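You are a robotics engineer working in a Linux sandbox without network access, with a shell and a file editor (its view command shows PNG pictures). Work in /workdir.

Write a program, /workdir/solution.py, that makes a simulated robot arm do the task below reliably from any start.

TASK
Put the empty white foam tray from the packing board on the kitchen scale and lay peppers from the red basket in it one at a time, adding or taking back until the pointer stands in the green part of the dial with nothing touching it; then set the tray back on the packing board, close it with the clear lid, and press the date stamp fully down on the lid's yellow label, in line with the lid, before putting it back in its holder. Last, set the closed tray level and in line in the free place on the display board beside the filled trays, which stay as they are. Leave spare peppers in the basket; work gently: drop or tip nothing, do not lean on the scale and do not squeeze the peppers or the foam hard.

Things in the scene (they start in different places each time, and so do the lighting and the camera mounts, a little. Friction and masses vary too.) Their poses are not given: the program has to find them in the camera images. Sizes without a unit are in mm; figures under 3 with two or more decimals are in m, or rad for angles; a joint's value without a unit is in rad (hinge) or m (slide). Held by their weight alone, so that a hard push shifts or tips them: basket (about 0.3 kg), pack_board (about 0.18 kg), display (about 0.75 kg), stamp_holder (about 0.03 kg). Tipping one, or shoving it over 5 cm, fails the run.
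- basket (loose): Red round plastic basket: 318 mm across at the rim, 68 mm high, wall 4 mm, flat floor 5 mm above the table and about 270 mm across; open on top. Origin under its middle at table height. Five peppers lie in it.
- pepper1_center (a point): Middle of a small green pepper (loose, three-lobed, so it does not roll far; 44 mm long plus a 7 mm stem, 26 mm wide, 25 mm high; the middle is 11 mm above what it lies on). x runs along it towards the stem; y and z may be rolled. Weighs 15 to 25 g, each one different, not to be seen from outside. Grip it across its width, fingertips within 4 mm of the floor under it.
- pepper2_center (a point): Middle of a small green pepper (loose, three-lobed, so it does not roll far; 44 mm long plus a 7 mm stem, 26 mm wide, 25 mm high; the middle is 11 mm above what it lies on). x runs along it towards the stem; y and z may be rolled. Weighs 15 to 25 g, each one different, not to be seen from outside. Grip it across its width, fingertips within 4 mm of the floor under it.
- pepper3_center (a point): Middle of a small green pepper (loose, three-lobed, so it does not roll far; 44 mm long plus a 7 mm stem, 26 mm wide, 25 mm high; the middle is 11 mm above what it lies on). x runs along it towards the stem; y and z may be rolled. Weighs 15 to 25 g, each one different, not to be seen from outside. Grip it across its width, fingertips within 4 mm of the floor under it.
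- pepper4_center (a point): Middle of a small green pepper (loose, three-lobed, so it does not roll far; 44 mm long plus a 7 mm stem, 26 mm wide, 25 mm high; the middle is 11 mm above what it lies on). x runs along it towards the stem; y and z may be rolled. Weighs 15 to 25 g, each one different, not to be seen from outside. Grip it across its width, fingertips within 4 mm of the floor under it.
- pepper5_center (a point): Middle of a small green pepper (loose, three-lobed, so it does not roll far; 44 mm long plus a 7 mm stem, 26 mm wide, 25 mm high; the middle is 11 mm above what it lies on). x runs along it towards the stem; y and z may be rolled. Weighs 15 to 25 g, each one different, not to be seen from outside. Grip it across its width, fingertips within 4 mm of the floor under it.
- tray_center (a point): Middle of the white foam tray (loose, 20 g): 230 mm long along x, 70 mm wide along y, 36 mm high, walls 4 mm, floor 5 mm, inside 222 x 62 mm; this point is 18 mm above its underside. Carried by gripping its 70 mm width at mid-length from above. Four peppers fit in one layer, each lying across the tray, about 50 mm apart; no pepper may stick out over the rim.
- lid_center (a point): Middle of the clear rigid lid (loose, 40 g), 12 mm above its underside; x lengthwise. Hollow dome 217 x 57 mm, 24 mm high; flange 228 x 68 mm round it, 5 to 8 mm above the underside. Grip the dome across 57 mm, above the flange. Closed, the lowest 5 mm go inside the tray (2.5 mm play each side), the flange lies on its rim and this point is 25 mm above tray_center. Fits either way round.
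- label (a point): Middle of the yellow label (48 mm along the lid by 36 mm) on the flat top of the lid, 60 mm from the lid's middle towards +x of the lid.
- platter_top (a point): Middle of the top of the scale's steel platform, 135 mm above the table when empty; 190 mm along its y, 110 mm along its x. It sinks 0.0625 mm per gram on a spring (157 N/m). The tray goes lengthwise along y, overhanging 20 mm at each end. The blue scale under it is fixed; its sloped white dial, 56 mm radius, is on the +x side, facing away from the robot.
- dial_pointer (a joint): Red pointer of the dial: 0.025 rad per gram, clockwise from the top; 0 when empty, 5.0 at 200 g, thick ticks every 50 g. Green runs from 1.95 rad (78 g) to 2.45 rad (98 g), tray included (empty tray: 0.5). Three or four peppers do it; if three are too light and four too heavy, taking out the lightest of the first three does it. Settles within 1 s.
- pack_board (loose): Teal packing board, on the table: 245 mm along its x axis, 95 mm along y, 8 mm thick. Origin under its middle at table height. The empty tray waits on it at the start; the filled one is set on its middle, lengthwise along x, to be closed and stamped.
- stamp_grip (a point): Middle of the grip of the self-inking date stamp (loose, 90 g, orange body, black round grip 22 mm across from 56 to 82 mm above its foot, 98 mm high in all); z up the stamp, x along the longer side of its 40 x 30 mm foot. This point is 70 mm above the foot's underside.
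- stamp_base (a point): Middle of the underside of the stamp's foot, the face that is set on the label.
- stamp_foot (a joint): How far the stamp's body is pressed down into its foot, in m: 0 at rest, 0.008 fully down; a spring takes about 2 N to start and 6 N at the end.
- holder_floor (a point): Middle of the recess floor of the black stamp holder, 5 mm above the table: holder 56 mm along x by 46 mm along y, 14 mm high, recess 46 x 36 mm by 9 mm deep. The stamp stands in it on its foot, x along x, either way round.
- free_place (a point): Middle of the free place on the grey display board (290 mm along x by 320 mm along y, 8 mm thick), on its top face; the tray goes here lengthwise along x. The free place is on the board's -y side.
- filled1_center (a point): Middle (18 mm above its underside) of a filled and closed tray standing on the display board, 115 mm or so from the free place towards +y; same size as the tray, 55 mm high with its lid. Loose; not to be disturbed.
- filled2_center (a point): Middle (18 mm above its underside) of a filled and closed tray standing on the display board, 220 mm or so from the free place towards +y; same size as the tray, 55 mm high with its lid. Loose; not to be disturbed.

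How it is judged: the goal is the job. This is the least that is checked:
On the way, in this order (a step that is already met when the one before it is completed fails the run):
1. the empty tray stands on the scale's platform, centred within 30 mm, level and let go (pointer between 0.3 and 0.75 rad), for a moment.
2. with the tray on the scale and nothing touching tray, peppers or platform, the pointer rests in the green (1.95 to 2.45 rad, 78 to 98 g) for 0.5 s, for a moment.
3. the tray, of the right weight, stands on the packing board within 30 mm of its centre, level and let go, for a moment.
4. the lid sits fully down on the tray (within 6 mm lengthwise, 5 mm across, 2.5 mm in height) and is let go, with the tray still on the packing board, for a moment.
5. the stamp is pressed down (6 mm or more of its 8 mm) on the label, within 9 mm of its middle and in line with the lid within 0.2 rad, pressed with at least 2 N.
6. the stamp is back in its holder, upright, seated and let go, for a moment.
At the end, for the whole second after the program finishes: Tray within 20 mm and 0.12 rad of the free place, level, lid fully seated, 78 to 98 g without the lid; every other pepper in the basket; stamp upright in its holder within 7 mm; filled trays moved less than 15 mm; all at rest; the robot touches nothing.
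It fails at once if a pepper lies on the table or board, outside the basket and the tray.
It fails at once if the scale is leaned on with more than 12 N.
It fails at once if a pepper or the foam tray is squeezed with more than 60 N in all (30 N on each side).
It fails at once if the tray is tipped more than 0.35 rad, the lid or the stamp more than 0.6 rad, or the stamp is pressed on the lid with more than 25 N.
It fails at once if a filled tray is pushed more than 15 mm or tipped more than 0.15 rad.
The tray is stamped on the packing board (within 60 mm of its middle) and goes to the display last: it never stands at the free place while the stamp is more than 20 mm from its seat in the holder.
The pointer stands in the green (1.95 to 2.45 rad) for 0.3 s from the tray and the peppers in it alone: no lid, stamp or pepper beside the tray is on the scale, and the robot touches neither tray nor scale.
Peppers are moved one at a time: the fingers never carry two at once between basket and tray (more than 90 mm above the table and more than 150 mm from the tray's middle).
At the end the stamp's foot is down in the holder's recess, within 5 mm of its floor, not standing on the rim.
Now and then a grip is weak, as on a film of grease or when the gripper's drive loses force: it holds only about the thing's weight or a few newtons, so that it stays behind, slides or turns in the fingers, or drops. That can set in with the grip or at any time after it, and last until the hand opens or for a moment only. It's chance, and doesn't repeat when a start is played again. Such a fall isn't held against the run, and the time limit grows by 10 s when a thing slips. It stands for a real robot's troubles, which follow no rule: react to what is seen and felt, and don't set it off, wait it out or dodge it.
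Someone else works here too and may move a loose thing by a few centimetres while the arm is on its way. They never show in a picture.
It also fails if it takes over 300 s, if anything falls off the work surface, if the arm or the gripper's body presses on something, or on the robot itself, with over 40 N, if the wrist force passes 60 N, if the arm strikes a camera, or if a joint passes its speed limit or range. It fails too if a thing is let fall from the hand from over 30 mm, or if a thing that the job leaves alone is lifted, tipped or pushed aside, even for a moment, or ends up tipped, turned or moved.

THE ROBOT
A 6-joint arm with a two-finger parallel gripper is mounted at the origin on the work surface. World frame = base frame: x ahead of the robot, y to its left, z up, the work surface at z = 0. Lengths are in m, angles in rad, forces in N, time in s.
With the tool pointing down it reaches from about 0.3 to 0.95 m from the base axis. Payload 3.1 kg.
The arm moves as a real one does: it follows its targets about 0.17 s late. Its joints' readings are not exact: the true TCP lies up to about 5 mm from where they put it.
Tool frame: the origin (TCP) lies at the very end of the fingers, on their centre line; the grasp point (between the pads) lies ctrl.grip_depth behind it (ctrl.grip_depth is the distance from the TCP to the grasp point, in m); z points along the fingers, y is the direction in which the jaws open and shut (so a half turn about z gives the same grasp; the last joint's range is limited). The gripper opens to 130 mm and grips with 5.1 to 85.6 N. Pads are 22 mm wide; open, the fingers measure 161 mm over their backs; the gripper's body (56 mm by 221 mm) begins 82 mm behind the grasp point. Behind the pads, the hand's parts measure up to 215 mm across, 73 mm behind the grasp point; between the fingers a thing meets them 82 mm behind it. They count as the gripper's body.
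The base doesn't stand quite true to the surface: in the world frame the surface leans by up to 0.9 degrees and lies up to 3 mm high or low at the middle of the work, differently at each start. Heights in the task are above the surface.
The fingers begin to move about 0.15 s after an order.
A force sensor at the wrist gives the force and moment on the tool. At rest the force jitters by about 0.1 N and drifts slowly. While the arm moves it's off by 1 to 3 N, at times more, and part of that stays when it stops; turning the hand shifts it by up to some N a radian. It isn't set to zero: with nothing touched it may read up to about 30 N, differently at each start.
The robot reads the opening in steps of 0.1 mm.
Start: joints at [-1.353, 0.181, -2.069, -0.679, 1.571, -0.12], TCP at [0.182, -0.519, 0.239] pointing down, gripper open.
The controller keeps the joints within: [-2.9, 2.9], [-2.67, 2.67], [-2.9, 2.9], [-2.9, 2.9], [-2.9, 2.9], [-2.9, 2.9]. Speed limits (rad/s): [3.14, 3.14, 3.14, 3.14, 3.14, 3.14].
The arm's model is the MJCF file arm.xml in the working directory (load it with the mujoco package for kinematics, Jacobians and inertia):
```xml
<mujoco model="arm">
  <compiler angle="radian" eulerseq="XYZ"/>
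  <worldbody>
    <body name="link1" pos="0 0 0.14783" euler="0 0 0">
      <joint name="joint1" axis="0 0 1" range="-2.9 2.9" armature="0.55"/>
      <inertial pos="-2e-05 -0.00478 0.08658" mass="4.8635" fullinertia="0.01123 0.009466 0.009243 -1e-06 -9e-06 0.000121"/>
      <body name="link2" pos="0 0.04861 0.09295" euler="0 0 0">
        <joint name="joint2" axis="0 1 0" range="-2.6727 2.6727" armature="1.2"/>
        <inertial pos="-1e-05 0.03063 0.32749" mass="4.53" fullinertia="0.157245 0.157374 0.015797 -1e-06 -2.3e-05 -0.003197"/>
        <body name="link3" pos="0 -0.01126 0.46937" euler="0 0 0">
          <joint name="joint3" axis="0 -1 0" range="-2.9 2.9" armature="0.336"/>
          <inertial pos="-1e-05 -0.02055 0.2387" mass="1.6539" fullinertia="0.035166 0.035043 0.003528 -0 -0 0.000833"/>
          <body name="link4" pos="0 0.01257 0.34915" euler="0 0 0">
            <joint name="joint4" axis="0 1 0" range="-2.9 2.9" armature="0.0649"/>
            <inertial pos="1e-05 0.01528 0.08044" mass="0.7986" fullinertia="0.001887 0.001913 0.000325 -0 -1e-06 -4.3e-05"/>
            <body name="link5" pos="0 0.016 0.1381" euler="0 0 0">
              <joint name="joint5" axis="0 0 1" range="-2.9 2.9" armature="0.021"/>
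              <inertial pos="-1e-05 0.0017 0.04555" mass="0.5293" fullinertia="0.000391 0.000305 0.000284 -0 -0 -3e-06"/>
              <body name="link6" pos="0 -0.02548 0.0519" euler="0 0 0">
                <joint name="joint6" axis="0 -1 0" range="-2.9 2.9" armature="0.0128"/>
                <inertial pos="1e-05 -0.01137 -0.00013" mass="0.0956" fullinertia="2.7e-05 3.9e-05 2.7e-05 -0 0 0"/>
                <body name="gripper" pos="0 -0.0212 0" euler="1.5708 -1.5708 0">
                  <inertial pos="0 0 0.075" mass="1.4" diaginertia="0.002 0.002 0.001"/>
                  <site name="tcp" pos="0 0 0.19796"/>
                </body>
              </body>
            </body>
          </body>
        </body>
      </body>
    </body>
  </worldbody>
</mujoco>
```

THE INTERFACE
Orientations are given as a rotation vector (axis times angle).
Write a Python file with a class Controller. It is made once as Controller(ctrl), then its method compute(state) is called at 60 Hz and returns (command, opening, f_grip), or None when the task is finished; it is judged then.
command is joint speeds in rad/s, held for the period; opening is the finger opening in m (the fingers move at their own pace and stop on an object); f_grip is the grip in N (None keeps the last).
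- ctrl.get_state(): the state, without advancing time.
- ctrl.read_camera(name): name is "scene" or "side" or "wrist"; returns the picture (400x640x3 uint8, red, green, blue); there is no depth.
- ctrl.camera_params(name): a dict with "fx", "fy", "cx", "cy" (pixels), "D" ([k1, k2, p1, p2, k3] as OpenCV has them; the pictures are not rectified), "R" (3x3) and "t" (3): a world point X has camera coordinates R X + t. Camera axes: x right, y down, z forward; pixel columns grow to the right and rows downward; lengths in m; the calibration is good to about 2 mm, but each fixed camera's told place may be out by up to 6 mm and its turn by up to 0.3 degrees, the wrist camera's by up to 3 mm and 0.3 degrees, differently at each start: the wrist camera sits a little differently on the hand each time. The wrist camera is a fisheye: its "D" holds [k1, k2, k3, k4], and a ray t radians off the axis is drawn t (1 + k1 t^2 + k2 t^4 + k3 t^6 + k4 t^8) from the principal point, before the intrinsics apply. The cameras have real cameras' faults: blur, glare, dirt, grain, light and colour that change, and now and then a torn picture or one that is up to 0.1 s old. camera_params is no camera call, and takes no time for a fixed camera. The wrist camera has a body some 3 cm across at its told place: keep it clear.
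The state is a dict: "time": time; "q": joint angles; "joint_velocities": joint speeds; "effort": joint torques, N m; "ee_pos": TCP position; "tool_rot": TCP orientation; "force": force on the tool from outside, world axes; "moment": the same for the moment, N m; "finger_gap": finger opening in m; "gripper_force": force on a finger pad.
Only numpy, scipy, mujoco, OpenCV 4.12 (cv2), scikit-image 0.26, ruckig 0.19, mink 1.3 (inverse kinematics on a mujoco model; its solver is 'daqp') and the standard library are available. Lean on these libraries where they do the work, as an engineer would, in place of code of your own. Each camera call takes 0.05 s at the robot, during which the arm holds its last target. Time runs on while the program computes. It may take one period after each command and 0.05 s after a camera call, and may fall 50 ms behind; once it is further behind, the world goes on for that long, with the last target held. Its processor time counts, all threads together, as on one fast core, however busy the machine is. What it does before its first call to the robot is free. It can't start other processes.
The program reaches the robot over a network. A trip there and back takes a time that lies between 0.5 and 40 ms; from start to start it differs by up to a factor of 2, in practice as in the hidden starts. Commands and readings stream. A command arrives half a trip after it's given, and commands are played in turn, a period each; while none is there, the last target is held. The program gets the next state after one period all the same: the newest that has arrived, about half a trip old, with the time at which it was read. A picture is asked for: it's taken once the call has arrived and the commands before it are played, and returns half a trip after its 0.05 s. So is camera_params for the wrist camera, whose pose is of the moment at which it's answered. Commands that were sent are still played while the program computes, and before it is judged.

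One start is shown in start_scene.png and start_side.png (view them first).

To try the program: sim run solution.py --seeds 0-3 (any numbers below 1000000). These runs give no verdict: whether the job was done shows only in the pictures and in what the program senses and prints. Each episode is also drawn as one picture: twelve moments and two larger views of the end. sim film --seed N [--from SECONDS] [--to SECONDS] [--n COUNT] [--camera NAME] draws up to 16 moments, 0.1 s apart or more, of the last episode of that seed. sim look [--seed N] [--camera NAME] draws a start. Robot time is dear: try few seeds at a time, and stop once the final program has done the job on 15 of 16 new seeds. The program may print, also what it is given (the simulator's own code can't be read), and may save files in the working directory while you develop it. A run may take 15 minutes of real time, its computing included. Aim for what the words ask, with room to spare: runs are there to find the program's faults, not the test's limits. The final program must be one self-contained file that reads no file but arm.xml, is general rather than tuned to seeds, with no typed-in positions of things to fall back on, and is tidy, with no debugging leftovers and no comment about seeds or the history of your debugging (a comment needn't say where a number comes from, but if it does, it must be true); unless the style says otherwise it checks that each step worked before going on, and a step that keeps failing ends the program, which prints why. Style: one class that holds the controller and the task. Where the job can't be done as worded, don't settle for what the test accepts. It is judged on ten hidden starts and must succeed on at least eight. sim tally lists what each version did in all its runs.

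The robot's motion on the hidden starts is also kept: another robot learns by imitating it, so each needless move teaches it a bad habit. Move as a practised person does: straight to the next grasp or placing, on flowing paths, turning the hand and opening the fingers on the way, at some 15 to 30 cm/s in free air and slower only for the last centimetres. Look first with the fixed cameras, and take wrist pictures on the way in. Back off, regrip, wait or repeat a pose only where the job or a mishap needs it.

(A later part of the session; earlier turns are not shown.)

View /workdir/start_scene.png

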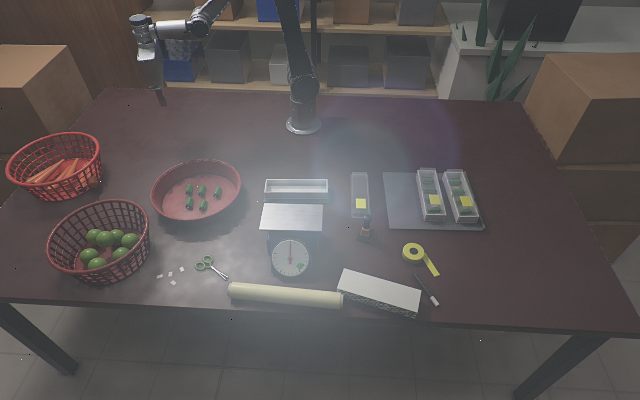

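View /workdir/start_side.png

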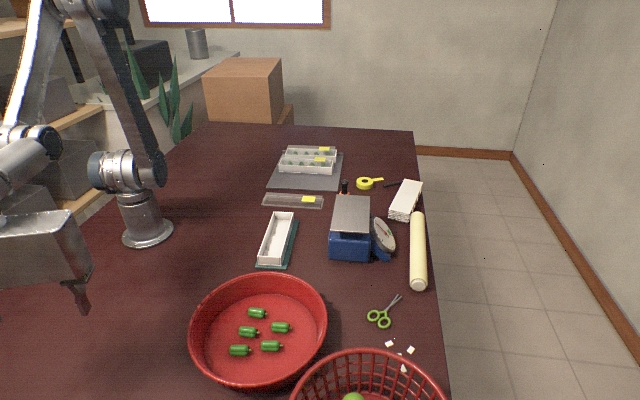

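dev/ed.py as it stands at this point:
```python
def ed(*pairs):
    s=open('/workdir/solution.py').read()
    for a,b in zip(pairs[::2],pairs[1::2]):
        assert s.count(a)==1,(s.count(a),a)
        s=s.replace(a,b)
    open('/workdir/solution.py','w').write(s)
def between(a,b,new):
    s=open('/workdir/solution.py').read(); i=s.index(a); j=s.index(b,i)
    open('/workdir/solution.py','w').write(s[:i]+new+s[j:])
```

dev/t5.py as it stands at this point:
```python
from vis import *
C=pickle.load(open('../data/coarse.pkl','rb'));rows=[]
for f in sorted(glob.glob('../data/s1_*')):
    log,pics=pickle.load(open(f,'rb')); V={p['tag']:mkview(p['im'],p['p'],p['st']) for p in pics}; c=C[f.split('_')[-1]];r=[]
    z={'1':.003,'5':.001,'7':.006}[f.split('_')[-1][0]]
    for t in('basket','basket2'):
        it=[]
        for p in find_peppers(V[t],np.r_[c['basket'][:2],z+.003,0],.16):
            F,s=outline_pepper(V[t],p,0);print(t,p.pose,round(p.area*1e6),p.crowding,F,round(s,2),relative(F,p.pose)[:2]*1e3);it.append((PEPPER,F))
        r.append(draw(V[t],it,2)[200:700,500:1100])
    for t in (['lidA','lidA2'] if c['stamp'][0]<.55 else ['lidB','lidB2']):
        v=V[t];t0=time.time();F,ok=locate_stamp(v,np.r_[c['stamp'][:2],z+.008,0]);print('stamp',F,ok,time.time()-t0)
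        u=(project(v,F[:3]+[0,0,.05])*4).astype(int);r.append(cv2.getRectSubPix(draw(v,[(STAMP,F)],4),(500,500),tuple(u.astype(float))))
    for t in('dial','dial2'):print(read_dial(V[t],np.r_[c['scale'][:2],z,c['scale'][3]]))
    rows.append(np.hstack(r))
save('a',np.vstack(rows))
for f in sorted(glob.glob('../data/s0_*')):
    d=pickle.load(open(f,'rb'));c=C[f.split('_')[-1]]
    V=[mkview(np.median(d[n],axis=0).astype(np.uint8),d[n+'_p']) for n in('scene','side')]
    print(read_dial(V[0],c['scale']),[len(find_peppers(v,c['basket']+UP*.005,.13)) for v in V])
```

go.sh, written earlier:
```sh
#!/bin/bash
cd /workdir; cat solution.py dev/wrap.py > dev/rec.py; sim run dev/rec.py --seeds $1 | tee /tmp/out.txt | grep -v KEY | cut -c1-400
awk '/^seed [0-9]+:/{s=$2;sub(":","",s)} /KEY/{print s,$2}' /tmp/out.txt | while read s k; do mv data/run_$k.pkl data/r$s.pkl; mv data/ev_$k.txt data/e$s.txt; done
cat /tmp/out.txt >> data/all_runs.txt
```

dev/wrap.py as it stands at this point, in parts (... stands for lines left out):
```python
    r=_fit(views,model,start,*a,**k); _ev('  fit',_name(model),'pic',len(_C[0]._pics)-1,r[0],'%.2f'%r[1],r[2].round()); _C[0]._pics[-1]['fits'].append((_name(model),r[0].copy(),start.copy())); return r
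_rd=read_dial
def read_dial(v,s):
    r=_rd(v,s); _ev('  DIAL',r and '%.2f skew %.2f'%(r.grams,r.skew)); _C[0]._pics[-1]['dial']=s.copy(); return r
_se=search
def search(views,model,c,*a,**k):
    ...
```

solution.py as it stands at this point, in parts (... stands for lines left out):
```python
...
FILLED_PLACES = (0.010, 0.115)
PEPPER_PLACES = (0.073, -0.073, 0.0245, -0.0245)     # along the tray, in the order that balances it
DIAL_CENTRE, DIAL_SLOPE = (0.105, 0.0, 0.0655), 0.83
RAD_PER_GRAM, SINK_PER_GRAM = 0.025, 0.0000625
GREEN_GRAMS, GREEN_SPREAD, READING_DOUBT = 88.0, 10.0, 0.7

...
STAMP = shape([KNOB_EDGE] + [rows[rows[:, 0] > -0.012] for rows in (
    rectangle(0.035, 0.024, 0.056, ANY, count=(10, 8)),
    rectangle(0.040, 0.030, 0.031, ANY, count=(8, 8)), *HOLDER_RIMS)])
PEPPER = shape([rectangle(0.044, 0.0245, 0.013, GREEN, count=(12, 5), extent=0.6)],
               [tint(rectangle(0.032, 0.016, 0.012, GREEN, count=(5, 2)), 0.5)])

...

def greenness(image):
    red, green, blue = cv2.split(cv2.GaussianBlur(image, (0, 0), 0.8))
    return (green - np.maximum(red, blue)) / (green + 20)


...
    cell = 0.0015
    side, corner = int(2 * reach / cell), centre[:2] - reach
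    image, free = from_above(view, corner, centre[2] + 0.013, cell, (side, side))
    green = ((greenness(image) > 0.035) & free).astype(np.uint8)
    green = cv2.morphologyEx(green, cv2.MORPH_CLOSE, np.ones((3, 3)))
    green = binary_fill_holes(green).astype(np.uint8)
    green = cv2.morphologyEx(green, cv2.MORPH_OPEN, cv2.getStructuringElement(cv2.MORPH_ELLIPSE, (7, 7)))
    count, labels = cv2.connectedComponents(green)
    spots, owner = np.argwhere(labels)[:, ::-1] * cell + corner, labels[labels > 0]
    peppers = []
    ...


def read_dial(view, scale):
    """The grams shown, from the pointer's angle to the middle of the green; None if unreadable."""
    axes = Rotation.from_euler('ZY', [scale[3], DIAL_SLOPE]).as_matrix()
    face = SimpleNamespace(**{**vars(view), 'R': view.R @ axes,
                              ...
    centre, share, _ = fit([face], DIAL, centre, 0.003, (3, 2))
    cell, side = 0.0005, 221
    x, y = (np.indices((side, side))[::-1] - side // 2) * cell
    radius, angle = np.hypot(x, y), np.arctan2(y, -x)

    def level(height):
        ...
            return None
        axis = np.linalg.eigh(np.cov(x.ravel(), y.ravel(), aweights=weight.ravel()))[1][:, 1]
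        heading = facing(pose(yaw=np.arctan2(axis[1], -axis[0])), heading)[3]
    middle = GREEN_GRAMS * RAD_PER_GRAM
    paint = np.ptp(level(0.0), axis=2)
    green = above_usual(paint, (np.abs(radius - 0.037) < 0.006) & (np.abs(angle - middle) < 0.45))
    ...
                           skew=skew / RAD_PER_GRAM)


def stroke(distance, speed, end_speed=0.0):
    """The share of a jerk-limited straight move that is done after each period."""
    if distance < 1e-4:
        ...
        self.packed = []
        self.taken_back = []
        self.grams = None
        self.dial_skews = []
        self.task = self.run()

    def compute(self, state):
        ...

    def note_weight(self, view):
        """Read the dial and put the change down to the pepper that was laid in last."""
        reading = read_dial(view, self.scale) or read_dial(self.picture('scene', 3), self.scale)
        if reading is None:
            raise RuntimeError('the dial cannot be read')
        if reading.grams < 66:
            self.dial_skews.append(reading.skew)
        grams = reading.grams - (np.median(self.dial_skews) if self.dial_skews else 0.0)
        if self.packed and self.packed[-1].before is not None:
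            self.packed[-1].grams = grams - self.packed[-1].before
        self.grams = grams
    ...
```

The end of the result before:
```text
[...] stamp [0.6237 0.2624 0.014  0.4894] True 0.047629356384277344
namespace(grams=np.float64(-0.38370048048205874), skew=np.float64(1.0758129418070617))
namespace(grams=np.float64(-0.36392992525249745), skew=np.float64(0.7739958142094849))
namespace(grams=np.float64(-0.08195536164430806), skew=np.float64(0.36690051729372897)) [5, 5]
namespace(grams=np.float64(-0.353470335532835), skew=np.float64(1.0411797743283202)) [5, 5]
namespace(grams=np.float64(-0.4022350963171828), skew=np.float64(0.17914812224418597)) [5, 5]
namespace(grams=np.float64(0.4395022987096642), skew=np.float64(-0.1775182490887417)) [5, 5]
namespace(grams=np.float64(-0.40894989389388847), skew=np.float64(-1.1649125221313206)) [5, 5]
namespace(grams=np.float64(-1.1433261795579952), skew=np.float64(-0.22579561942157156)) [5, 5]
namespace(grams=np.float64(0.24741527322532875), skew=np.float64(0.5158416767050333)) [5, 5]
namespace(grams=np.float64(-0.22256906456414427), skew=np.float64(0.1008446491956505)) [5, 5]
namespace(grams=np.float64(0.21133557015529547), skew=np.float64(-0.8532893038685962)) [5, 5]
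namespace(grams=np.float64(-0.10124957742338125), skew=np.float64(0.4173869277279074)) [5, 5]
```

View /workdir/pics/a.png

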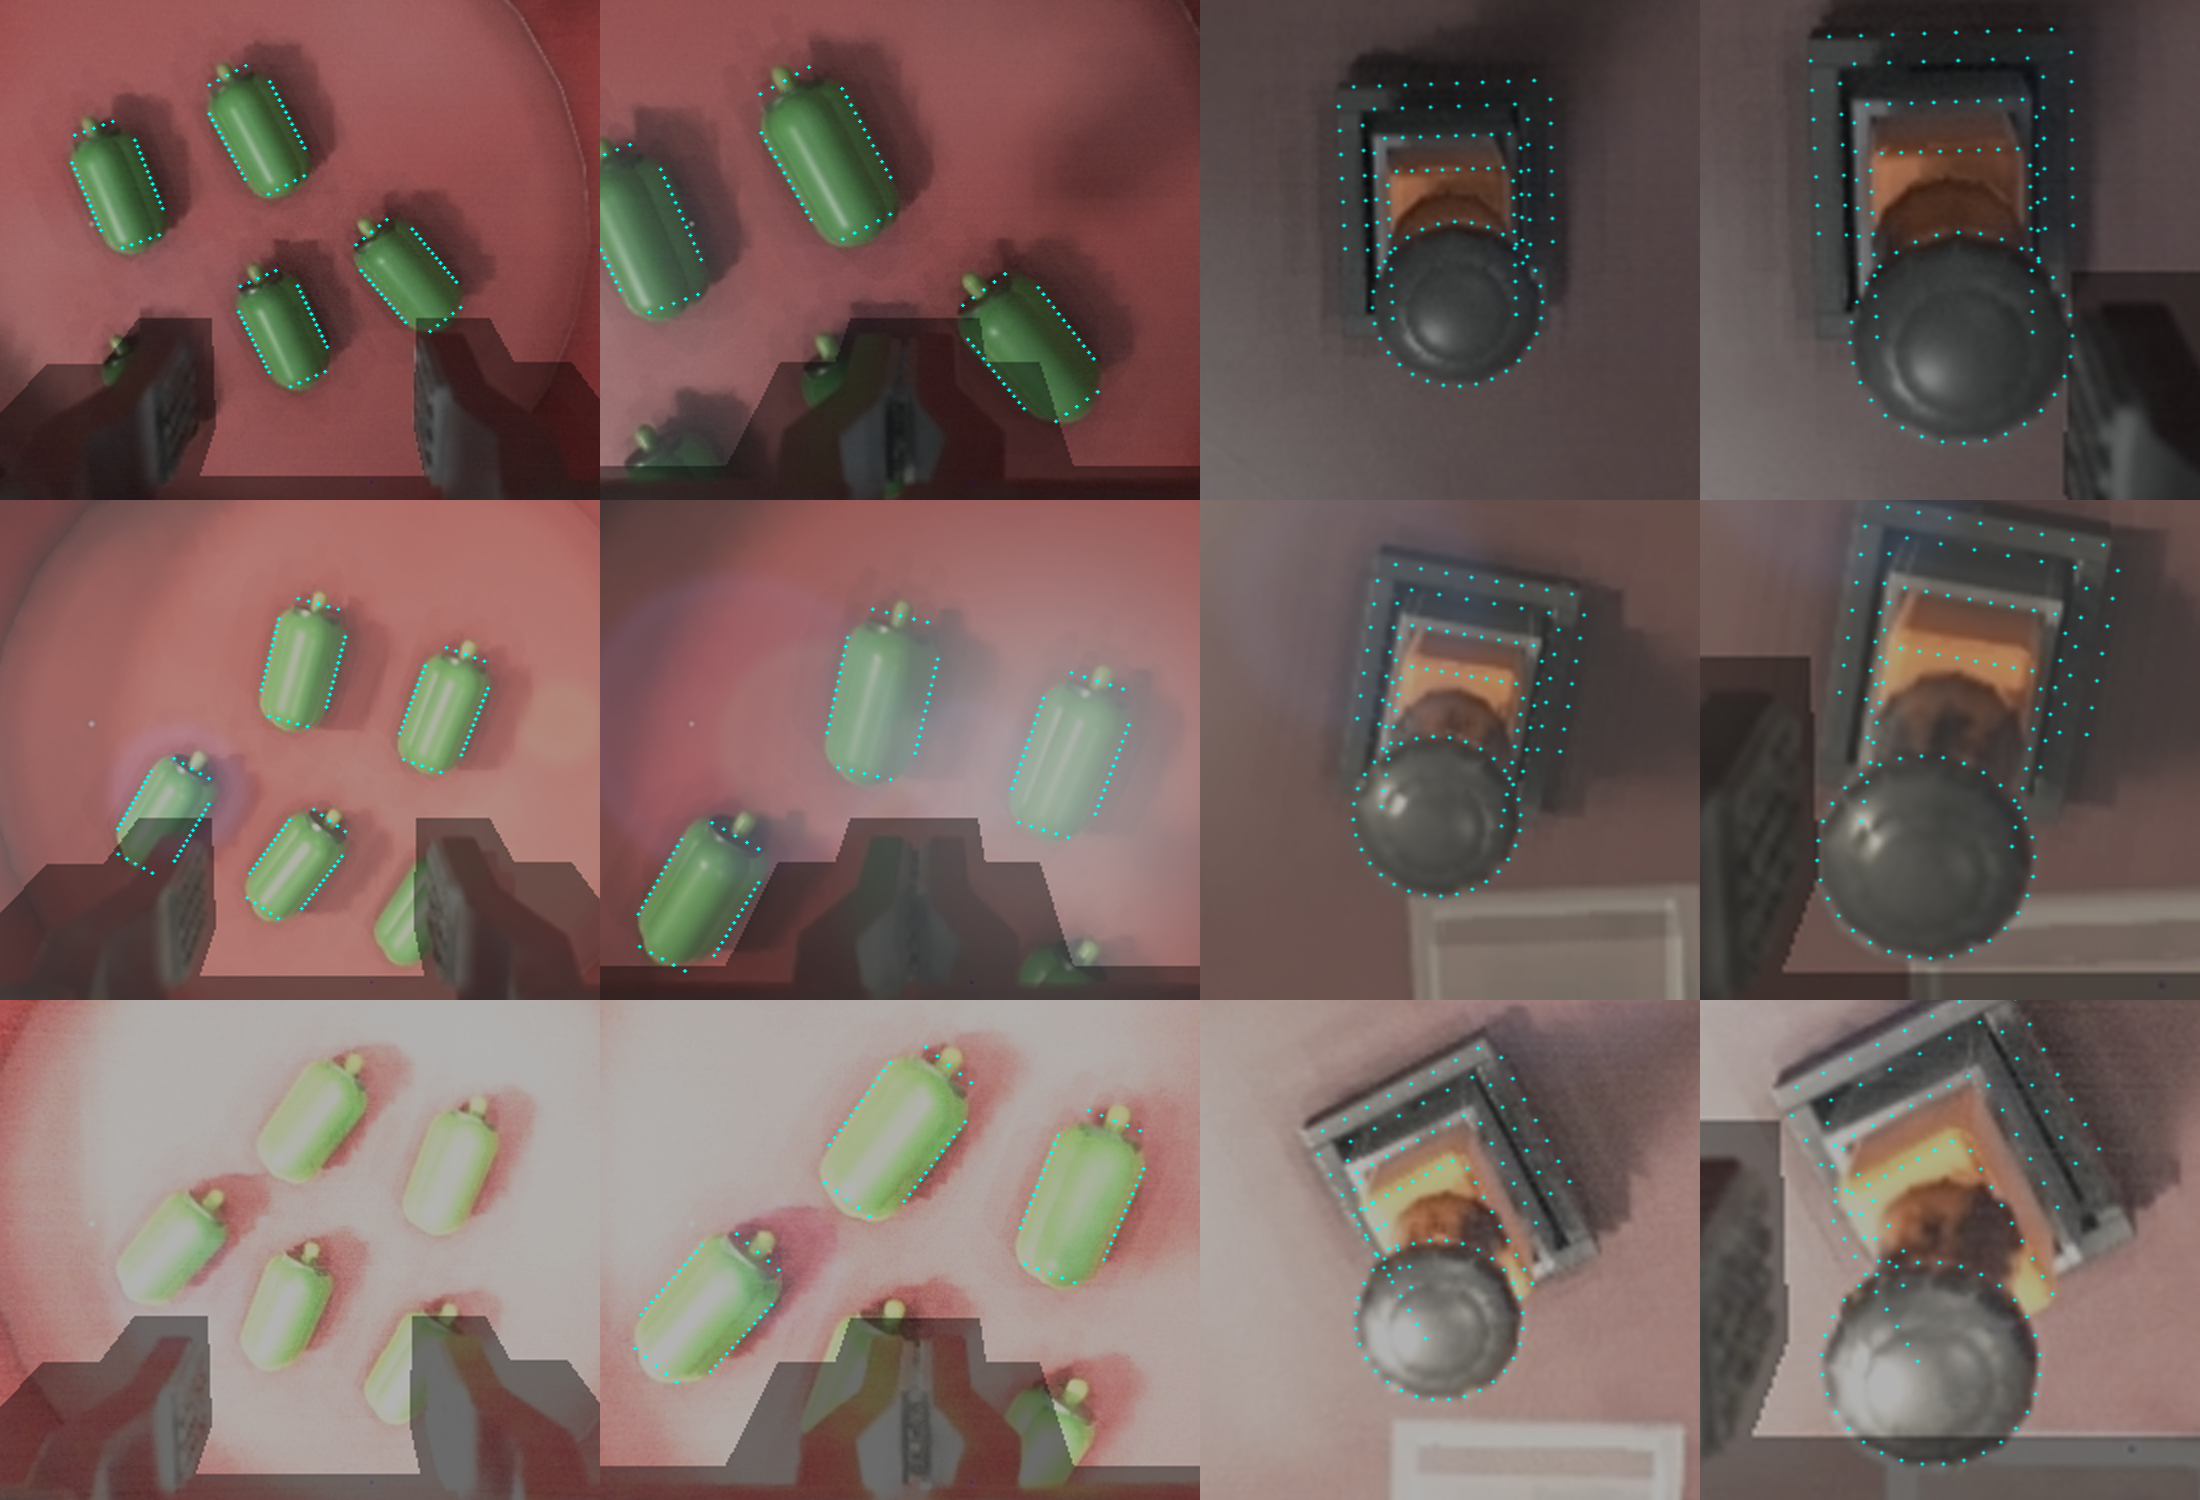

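```bash
cd /workdir/dev; python - <<'E'
from ed import *
ed("    return (green - np.maximum(red, blue)) / (green + 20)","    return np.minimum(green - 0.65 * red - 0.35 * blue, green - blue) / (green + 20)",
"""    green = ((greenness(image) > 0.035) & free).astype(np.uint8)
    green = cv2.morphologyEx(green, cv2.MORPH_CLOSE, np.ones((3, 3)))
    green = binary_fill_holes(green).astype(np.uint8)
    green = cv2.morphologyEx(green, cv2.MORPH_OPEN, cv2.getStructuringElement(cv2.MORPH_ELLIPSE, (7, 7)))
""","""    green = greenness(image) * free
    green = np.uint8(green > max(0.025, 0.2 * np.percentile(green, 99.7)))
    disc = cv2.getStructuringElement(cv2.MORPH_ELLIPSE, (7, 7))
    green = np.uint8(binary_fill_holes(cv2.morphologyEx(green, cv2.MORPH_CLOSE, disc)))
    green = cv2.morphologyEx(green, cv2.MORPH_OPEN, disc)
""",
"rectangle(0.044, 0.0245, 0.013, GREEN, count=(12, 5), extent=0.6)","rectangle(0.044, 0.0255, 0.013, GREEN, count=(12, 5), extent=0.6)",
"from the pointer's angle to the middle of the green;","from the pointer's angle to the ticks;")
between("    middle = GREEN_GRAMS * RAD_PER_GRAM","def stroke","""    light = level(0.0).mean(axis=2)
    ink = (cv2.morphologyEx(light, cv2.MORPH_BLACKHAT, np.ones((11, 11))) / (light + 10))
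    ring = np.abs(radius - 0.0505) < 0.002
    ticks = np.average(np.exp(2j * np.pi * (angle[ring] % (2 * np.pi) - 2 * np.pi * (
        (angle[ring] < 0) & (angle[ring] > -0.5))) / TICK_STEP), weights=ink[ring] + 1e-6)
    skew = np.angle(ticks) * TICK_STEP / (2 * np.pi) if abs(ticks) > 0.3 else 0.0
    return ((heading - skew + 0.5) % (2 * np.pi) - 0.5) / RAD_PER_GRAM


""")
ed("radius, angle = np.hypot(x, y), np.arctan2(y, -x)","radius, angle = np.hypot(x, y), (np.arctan2(y, -x) + 0.5) % (2 * np.pi) - 0.5",
"""np.exp(2j * np.pi * (angle[ring] % (2 * np.pi) - 2 * np.pi * (
        (angle[ring] < 0) & (angle[ring] > -0.5))) / TICK_STEP)""","np.exp(2j * np.pi * angle[ring] / TICK_STEP)",
"ink = (cv2.morphologyEx(light, cv2.MORPH_BLACKHAT, np.ones((11, 11))) / (light + 10))","ink = cv2.morphologyEx(light, cv2.MORPH_BLACKHAT, np.ones((11, 11))) / (light + 10)",
"RAD_PER_GRAM, SINK_PER_GRAM = 0.025, 0.0000625","RAD_PER_GRAM, SINK_PER_GRAM, TICK_STEP = 0.025, 0.0000625, 0.25",
"        self.dial_skews = []\n","",
"""        reading = read_dial(view, self.scale) or read_dial(self.picture('scene', 3), self.scale)
        if reading is None:
            raise RuntimeError('the dial cannot be read')
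        if reading.grams < 66:
            self.dial_skews.append(reading.skew)
        grams = reading.grams - (np.median(self.dial_skews) if self.dial_skews else 0.0)
""","""        grams = read_dial(view, self.scale) or read_dial(self.picture('scene', 3), self.scale)
        if grams is None:
            raise RuntimeError('the dial cannot be read')
""")
E
sed -i "s/r and '%.2f skew %.2f'%(r.grams,r.skew)/r and '%.2f'%r/" wrap.py
python t5.py | sed 's/np.float64//' | cut -c1-110; ./go.sh 1; cat ../data/e1.txt | grep -vE "search|fit DIAL"; python rv.py 1
```

View /workdir/pics/a.png

```text
basket [ 0.5157 -0.3616  0.006  -2.3824] 907 0.0 [ 0.5146 -0.3626  0.006   0.7108] 1.43 [1.5261 0.1009]
basket [ 0.4931 -0.3152  0.006  -2.7519] 1004 0.0 [ 0.4944 -0.3151  0.006   0.4353] 1.54 [-1.1963  0.4151]
basket [ 0.5666 -0.3076  0.006  -2.6904] 1004 0.0 [ 0.5687 -0.3069  0.006   0.4911] 1.6 [-2.2617  0.35  ]
basket [ 0.5469 -0.2561  0.006  -2.814 ] 1022 0.0 [ 0.5484 -0.2557  0.006   0.3518] 1.59 [-1.6185  0.1241]
basket2 [ 0.516  -0.3645  0.006  -2.409 ] 704 0.0 [ 0.5139 -0.3624  0.006   0.6508] 1.08 [ 0.4047 -2.8724]
basket2 [ 0.5664 -0.3078  0.006  -2.6822] 1010 0.0 [ 0.569  -0.307   0.006   0.4921] 1.54 [-2.5989  0.4663]
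basket2 [ 0.5465 -0.2562  0.006  -2.8154] 1035 0.0 [ 0.5484 -0.256   0.006   0.345 ] 1.33 [-1.9036  0.4454]
stamp [0.4367 0.2378 0.011  0.0368] True 0.057353973388671875
stamp [0.437  0.2375 0.011  0.0361] True 0.05777788162231445
0.07197522694288416
0.18381404853818673
basket [ 0.5377 -0.3736  0.004   2.7949] 952 0.0 [ 0.5387 -0.3742  0.004  -0.3176] 1.44 [-1.1262  0.2711]
basket [ 0.4783 -0.3187  0.004   2.5277] 956 0.0 [ 0.4786 -0.3188  0.004  -0.6682] 1.43 [-0.3274 -0.0668]
basket [ 0.554 -0.322  0.004  2.875] 945 0.0 [ 0.5562 -0.3225  0.004  -0.2843] 1.45 [-2.2861 -0.137 ]
basket [ 0.5075 -0.2739  0.004   1.7461] 461 0.0 [ 0.4983 -0.2699  0.004  -0.5475] 0.92 [9.9357 1.394 ]
basket2 [ 0.5376 -0.3729  0.004   2.8452] 848 0.0 [ 0.5392 -0.3744  0.004  -0.3194] 0.95 [-2.0599  0.871 ]
basket2 [ 0.5546 -0.3206  0.004   2.8168] 788 0.0 [ 0.5555 -0.3233  0.004  -0.2269] 1.06 [-1.4907  2.3676]
basket2 [ 0.4986 -0.2695  0.004   2.5722] 936 0.0 [ 0.4973 -0.2689  0.004  -0.6598] 1.23 [1.3183 0.3832]
stamp [ 0.6281  0.2678  0.009  -0.1671] True 0.05008268356323242
stamp [ 0.6278  0.2679  0.009  -0.1795] True 0.05622673034667969
-0.36202289010100364
-0.3645594348610537
basket [ 0.558  -0.3793  0.009   2.9364] 736 0.0 [ 0.555  -0.3778  0.009  -0.3648] 1.1 [ 3.3854 -0.3992]
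basket [ 0.572  -0.3288  0.009   2.5713] 936 0.0 [ 0.5728 -0.3286  0.009  -0.6596] 1.26 [-0.5083 -0.6512]
basket [ 0.5025 -0.3192  0.009   2.8643] 826 0.0 [ 0.5015 -0.3172  0.009  -0.4261] 1.08 [ 1.6873 -1.3658]
basket [ 0.5259 -0.2773  0.009   2.5291] 850 0.0 [ 0.5255 -0.2758  0.009  -0.7554] 1.07 [ 1.3906 -0.8357]
basket2 [ 0.5542 -0.377   0.009   2.7965] 938 0.0 [ 0.5556 -0.3776  0.009  -0.3428] 1.3 [-1.448   0.1418]
basket2 [ 0.572  -0.3284  0.009   2.5417] 938 0.0 [ 0.5726 -0.3287  0.009  -0.5991] 1.32 [-0.6378 -0.119 ]
basket2 [ 0.5255 -0.2764  0.009   2.4478] 900 0.0 [ 0.5254 -0.2751  0.009  -0.8063] 1.22 [ 1.0024 -0.864 ]
stamp [0.6234 0.2625 0.014  0.4918] True 0.046888113021850586
stamp [0.6237 0.2624 0.014  0.4894] True 0.05006670951843262
-0.09679482676435258
-0.1919491089789327
-0.5056263556865748 [5, 5]
-0.1044560593880961 [5, 5]
-0.32173131226892027 [5, 5]
0.3628393086183035 [5, 5]
-0.35741143486790916 [5, 5]
-0.8815517189756439 [5, 5]
0.32208098523861306 [5, 5]
-0.2455626520567078 [5, 5]
0.5005081721042304 [5, 5]
-0.27145607460811627 [5, 5]
seed 1: ran (29.6 s, 0.46 s of it while the program computed)
  peaks (forces smoothed over 0.04 s; joint_speed as a share of its limit): {'wrist_N': 2.49, 'joint_speed': 0.58}
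  printed:
    13.4 s, weighing out the peppers: the next pepper is not to be seen
    19.3 s, weighing out the peppers: the next pepper is not to be seen
    23.7 s, weighing out the peppers: the next pepper is not to be seen
    28.0 s, weighing out the peppers: the next pepper is not to be seen
    Stopped: weighing out the peppers failed 4 times; the last time the next pepper is not to be seen.
seed 1 drawn, picture: /workdir/pics/film_15_1.png
1 run
  0.03   fit SCALE pic 1 [ 0.6693  0.0104 -0.0069  0.1968] 0.88 [52. 25.]
  0.03   fit BASKET pic 1 [ 0.5219 -0.299  -0.0077  0.0832] 0.88 [60. 52.]
  0.03   fit DISPLAY pic 1 [ 0.4687  0.5091 -0.0038  0.0226] 0.84 [55. 52.]
  0.03   fit TRAY_ON_BOARD pic 1 [ 0.4455 -0.0019  0.0056 -1.4974] 0.99 [27. 44.]
  0.03   fit LID pic 1 [ 0.6267  0.26   -0.004   0.0841] 0.91 [46. 68.]
  3.62   fit TRAY pic 2 [ 0.448   0.0002  0.0112 -1.4863] 0.98 [14. 29.]
  3.62 GRASP tray [ 0.448   0.0002  0.0112 -1.4863]
  5.08  held [-0.0012  0.     -0.011   0.    ] gap 0.0699 F 16.0 err [-0.6187 -1.2632 -1.0021 -1.9024] z 0.0112
  5.08   fit TRAY pic 3 [ 0.4493  0.0003  0.0111 -1.4859] 0.88 [ 0. 14.]
  7.01 RELEASE tray [-0.0012  0.     -0.011   0.    ] err [0.1406 0.5311 4.3521 1.2303]
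  7.31  at [ 0.6694  0.0104  0.1331 -1.3734]
  9.64   fit BASKET pic 4 [ 0.5241 -0.2998  0.0012  0.09  ] 0.84 [ 6. 15.]
  9.64   fit PEPPER pic 4 [ 0.5649 -0.311   0.0057 -2.6965] 0.44 [ 3. 12.]
 10.64   fit BASKET pic 5 [ 0.5238 -0.2999  0.0011  0.0203] 0.84 [ 7. 14.]
 11.59   fit BASKET pic 6 [ 0.5241 -0.2998  0.001   0.0285] 0.87 [ 9. 18.]
 12.48   fit BASKET pic 7 [ 0.524  -0.2998  0.0012  0.0871] 0.96 [ 7. 20.]
 13.44   fit BASKET pic 8 [ 0.5242 -0.2995  0.0009  0.0332] 0.84 [ 8. 18.]
 14.90   fit BASKET pic 9 [ 0.5225 -0.302   0.0006  0.1049] 0.43 [1. 5.]
 14.90   fit PEPPER pic 9 [ 0.4923 -0.3179  0.0057 -2.7564] 0.47 [ 4. 12.]
 15.89   fit BASKET pic 10 [ 0.5237 -0.301   0.0006 -0.0049] 0.73 [ 3. 13.]
 15.89   fit PEPPER pic 10 [ 0.5125 -0.366   0.0057 -2.4826] 0.44 [ 3. 12.]
 16.92   fit BASKET pic 11 [ 0.5242 -0.3008  0.0006  0.0223] 0.73 [ 6. 13.]
 16.92   fit PEPPER pic 11 [ 0.4647 -0.2669  0.0057 -2.7002] 0.82 [ 5. 23.]
 18.12   fit BASKET pic 12 [ 0.5244 -0.2997  0.0012  0.0768] 0.77 [ 3. 17.]
 18.12   fit PEPPER pic 12 [ 0.567  -0.31    0.0057 -2.6552] 0.85 [ 6. 23.]
 19.32   fit BASKET pic 13 [ 0.5245 -0.2996  0.0007  0.0862] 0.68 [ 9. 17.]
 20.75   fit BASKET pic 14 [ 0.5246 -0.3008  0.0006  0.1497] 0.59 [7. 9.]
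 20.83   fit BASKET pic 15 [ 0.5245 -0.3008  0.0005 -0.0095] 0.54 [6. 8.]
 21.78   fit BASKET pic 16 [ 0.5242 -0.2997  0.0007  0.0819] 0.77 [10. 14.]
 22.70   fit BASKET pic 17 [ 0.5243 -0.2997  0.0011  0.0812] 0.86 [ 6. 18.]
 23.67   fit BASKET pic 18 [ 0.5244 -0.2995  0.0008  0.0365] 0.90 [ 8. 19.]
 25.07   fit BASKET pic 19 [ 0.5242 -0.301   0.0006  0.1475] 0.59 [ 6. 10.]
 25.15   fit BASKET pic 20 [ 0.5238 -0.3011  0.0002  0.0337] 0.59 [ 5. 11.]
 26.09   fit BASKET pic 21 [ 0.5243 -0.2998  0.0008  0.0363] 0.88 [11. 18.]
 27.00   fit BASKET pic 22 [ 0.5242 -0.2997  0.0011  0.085 ] 0.96 [ 7. 20.]
 27.96   fit BASKET pic 23 [ 0.5241 -0.2997  0.0009  0.0701] 0.77 [ 8. 16.]
```

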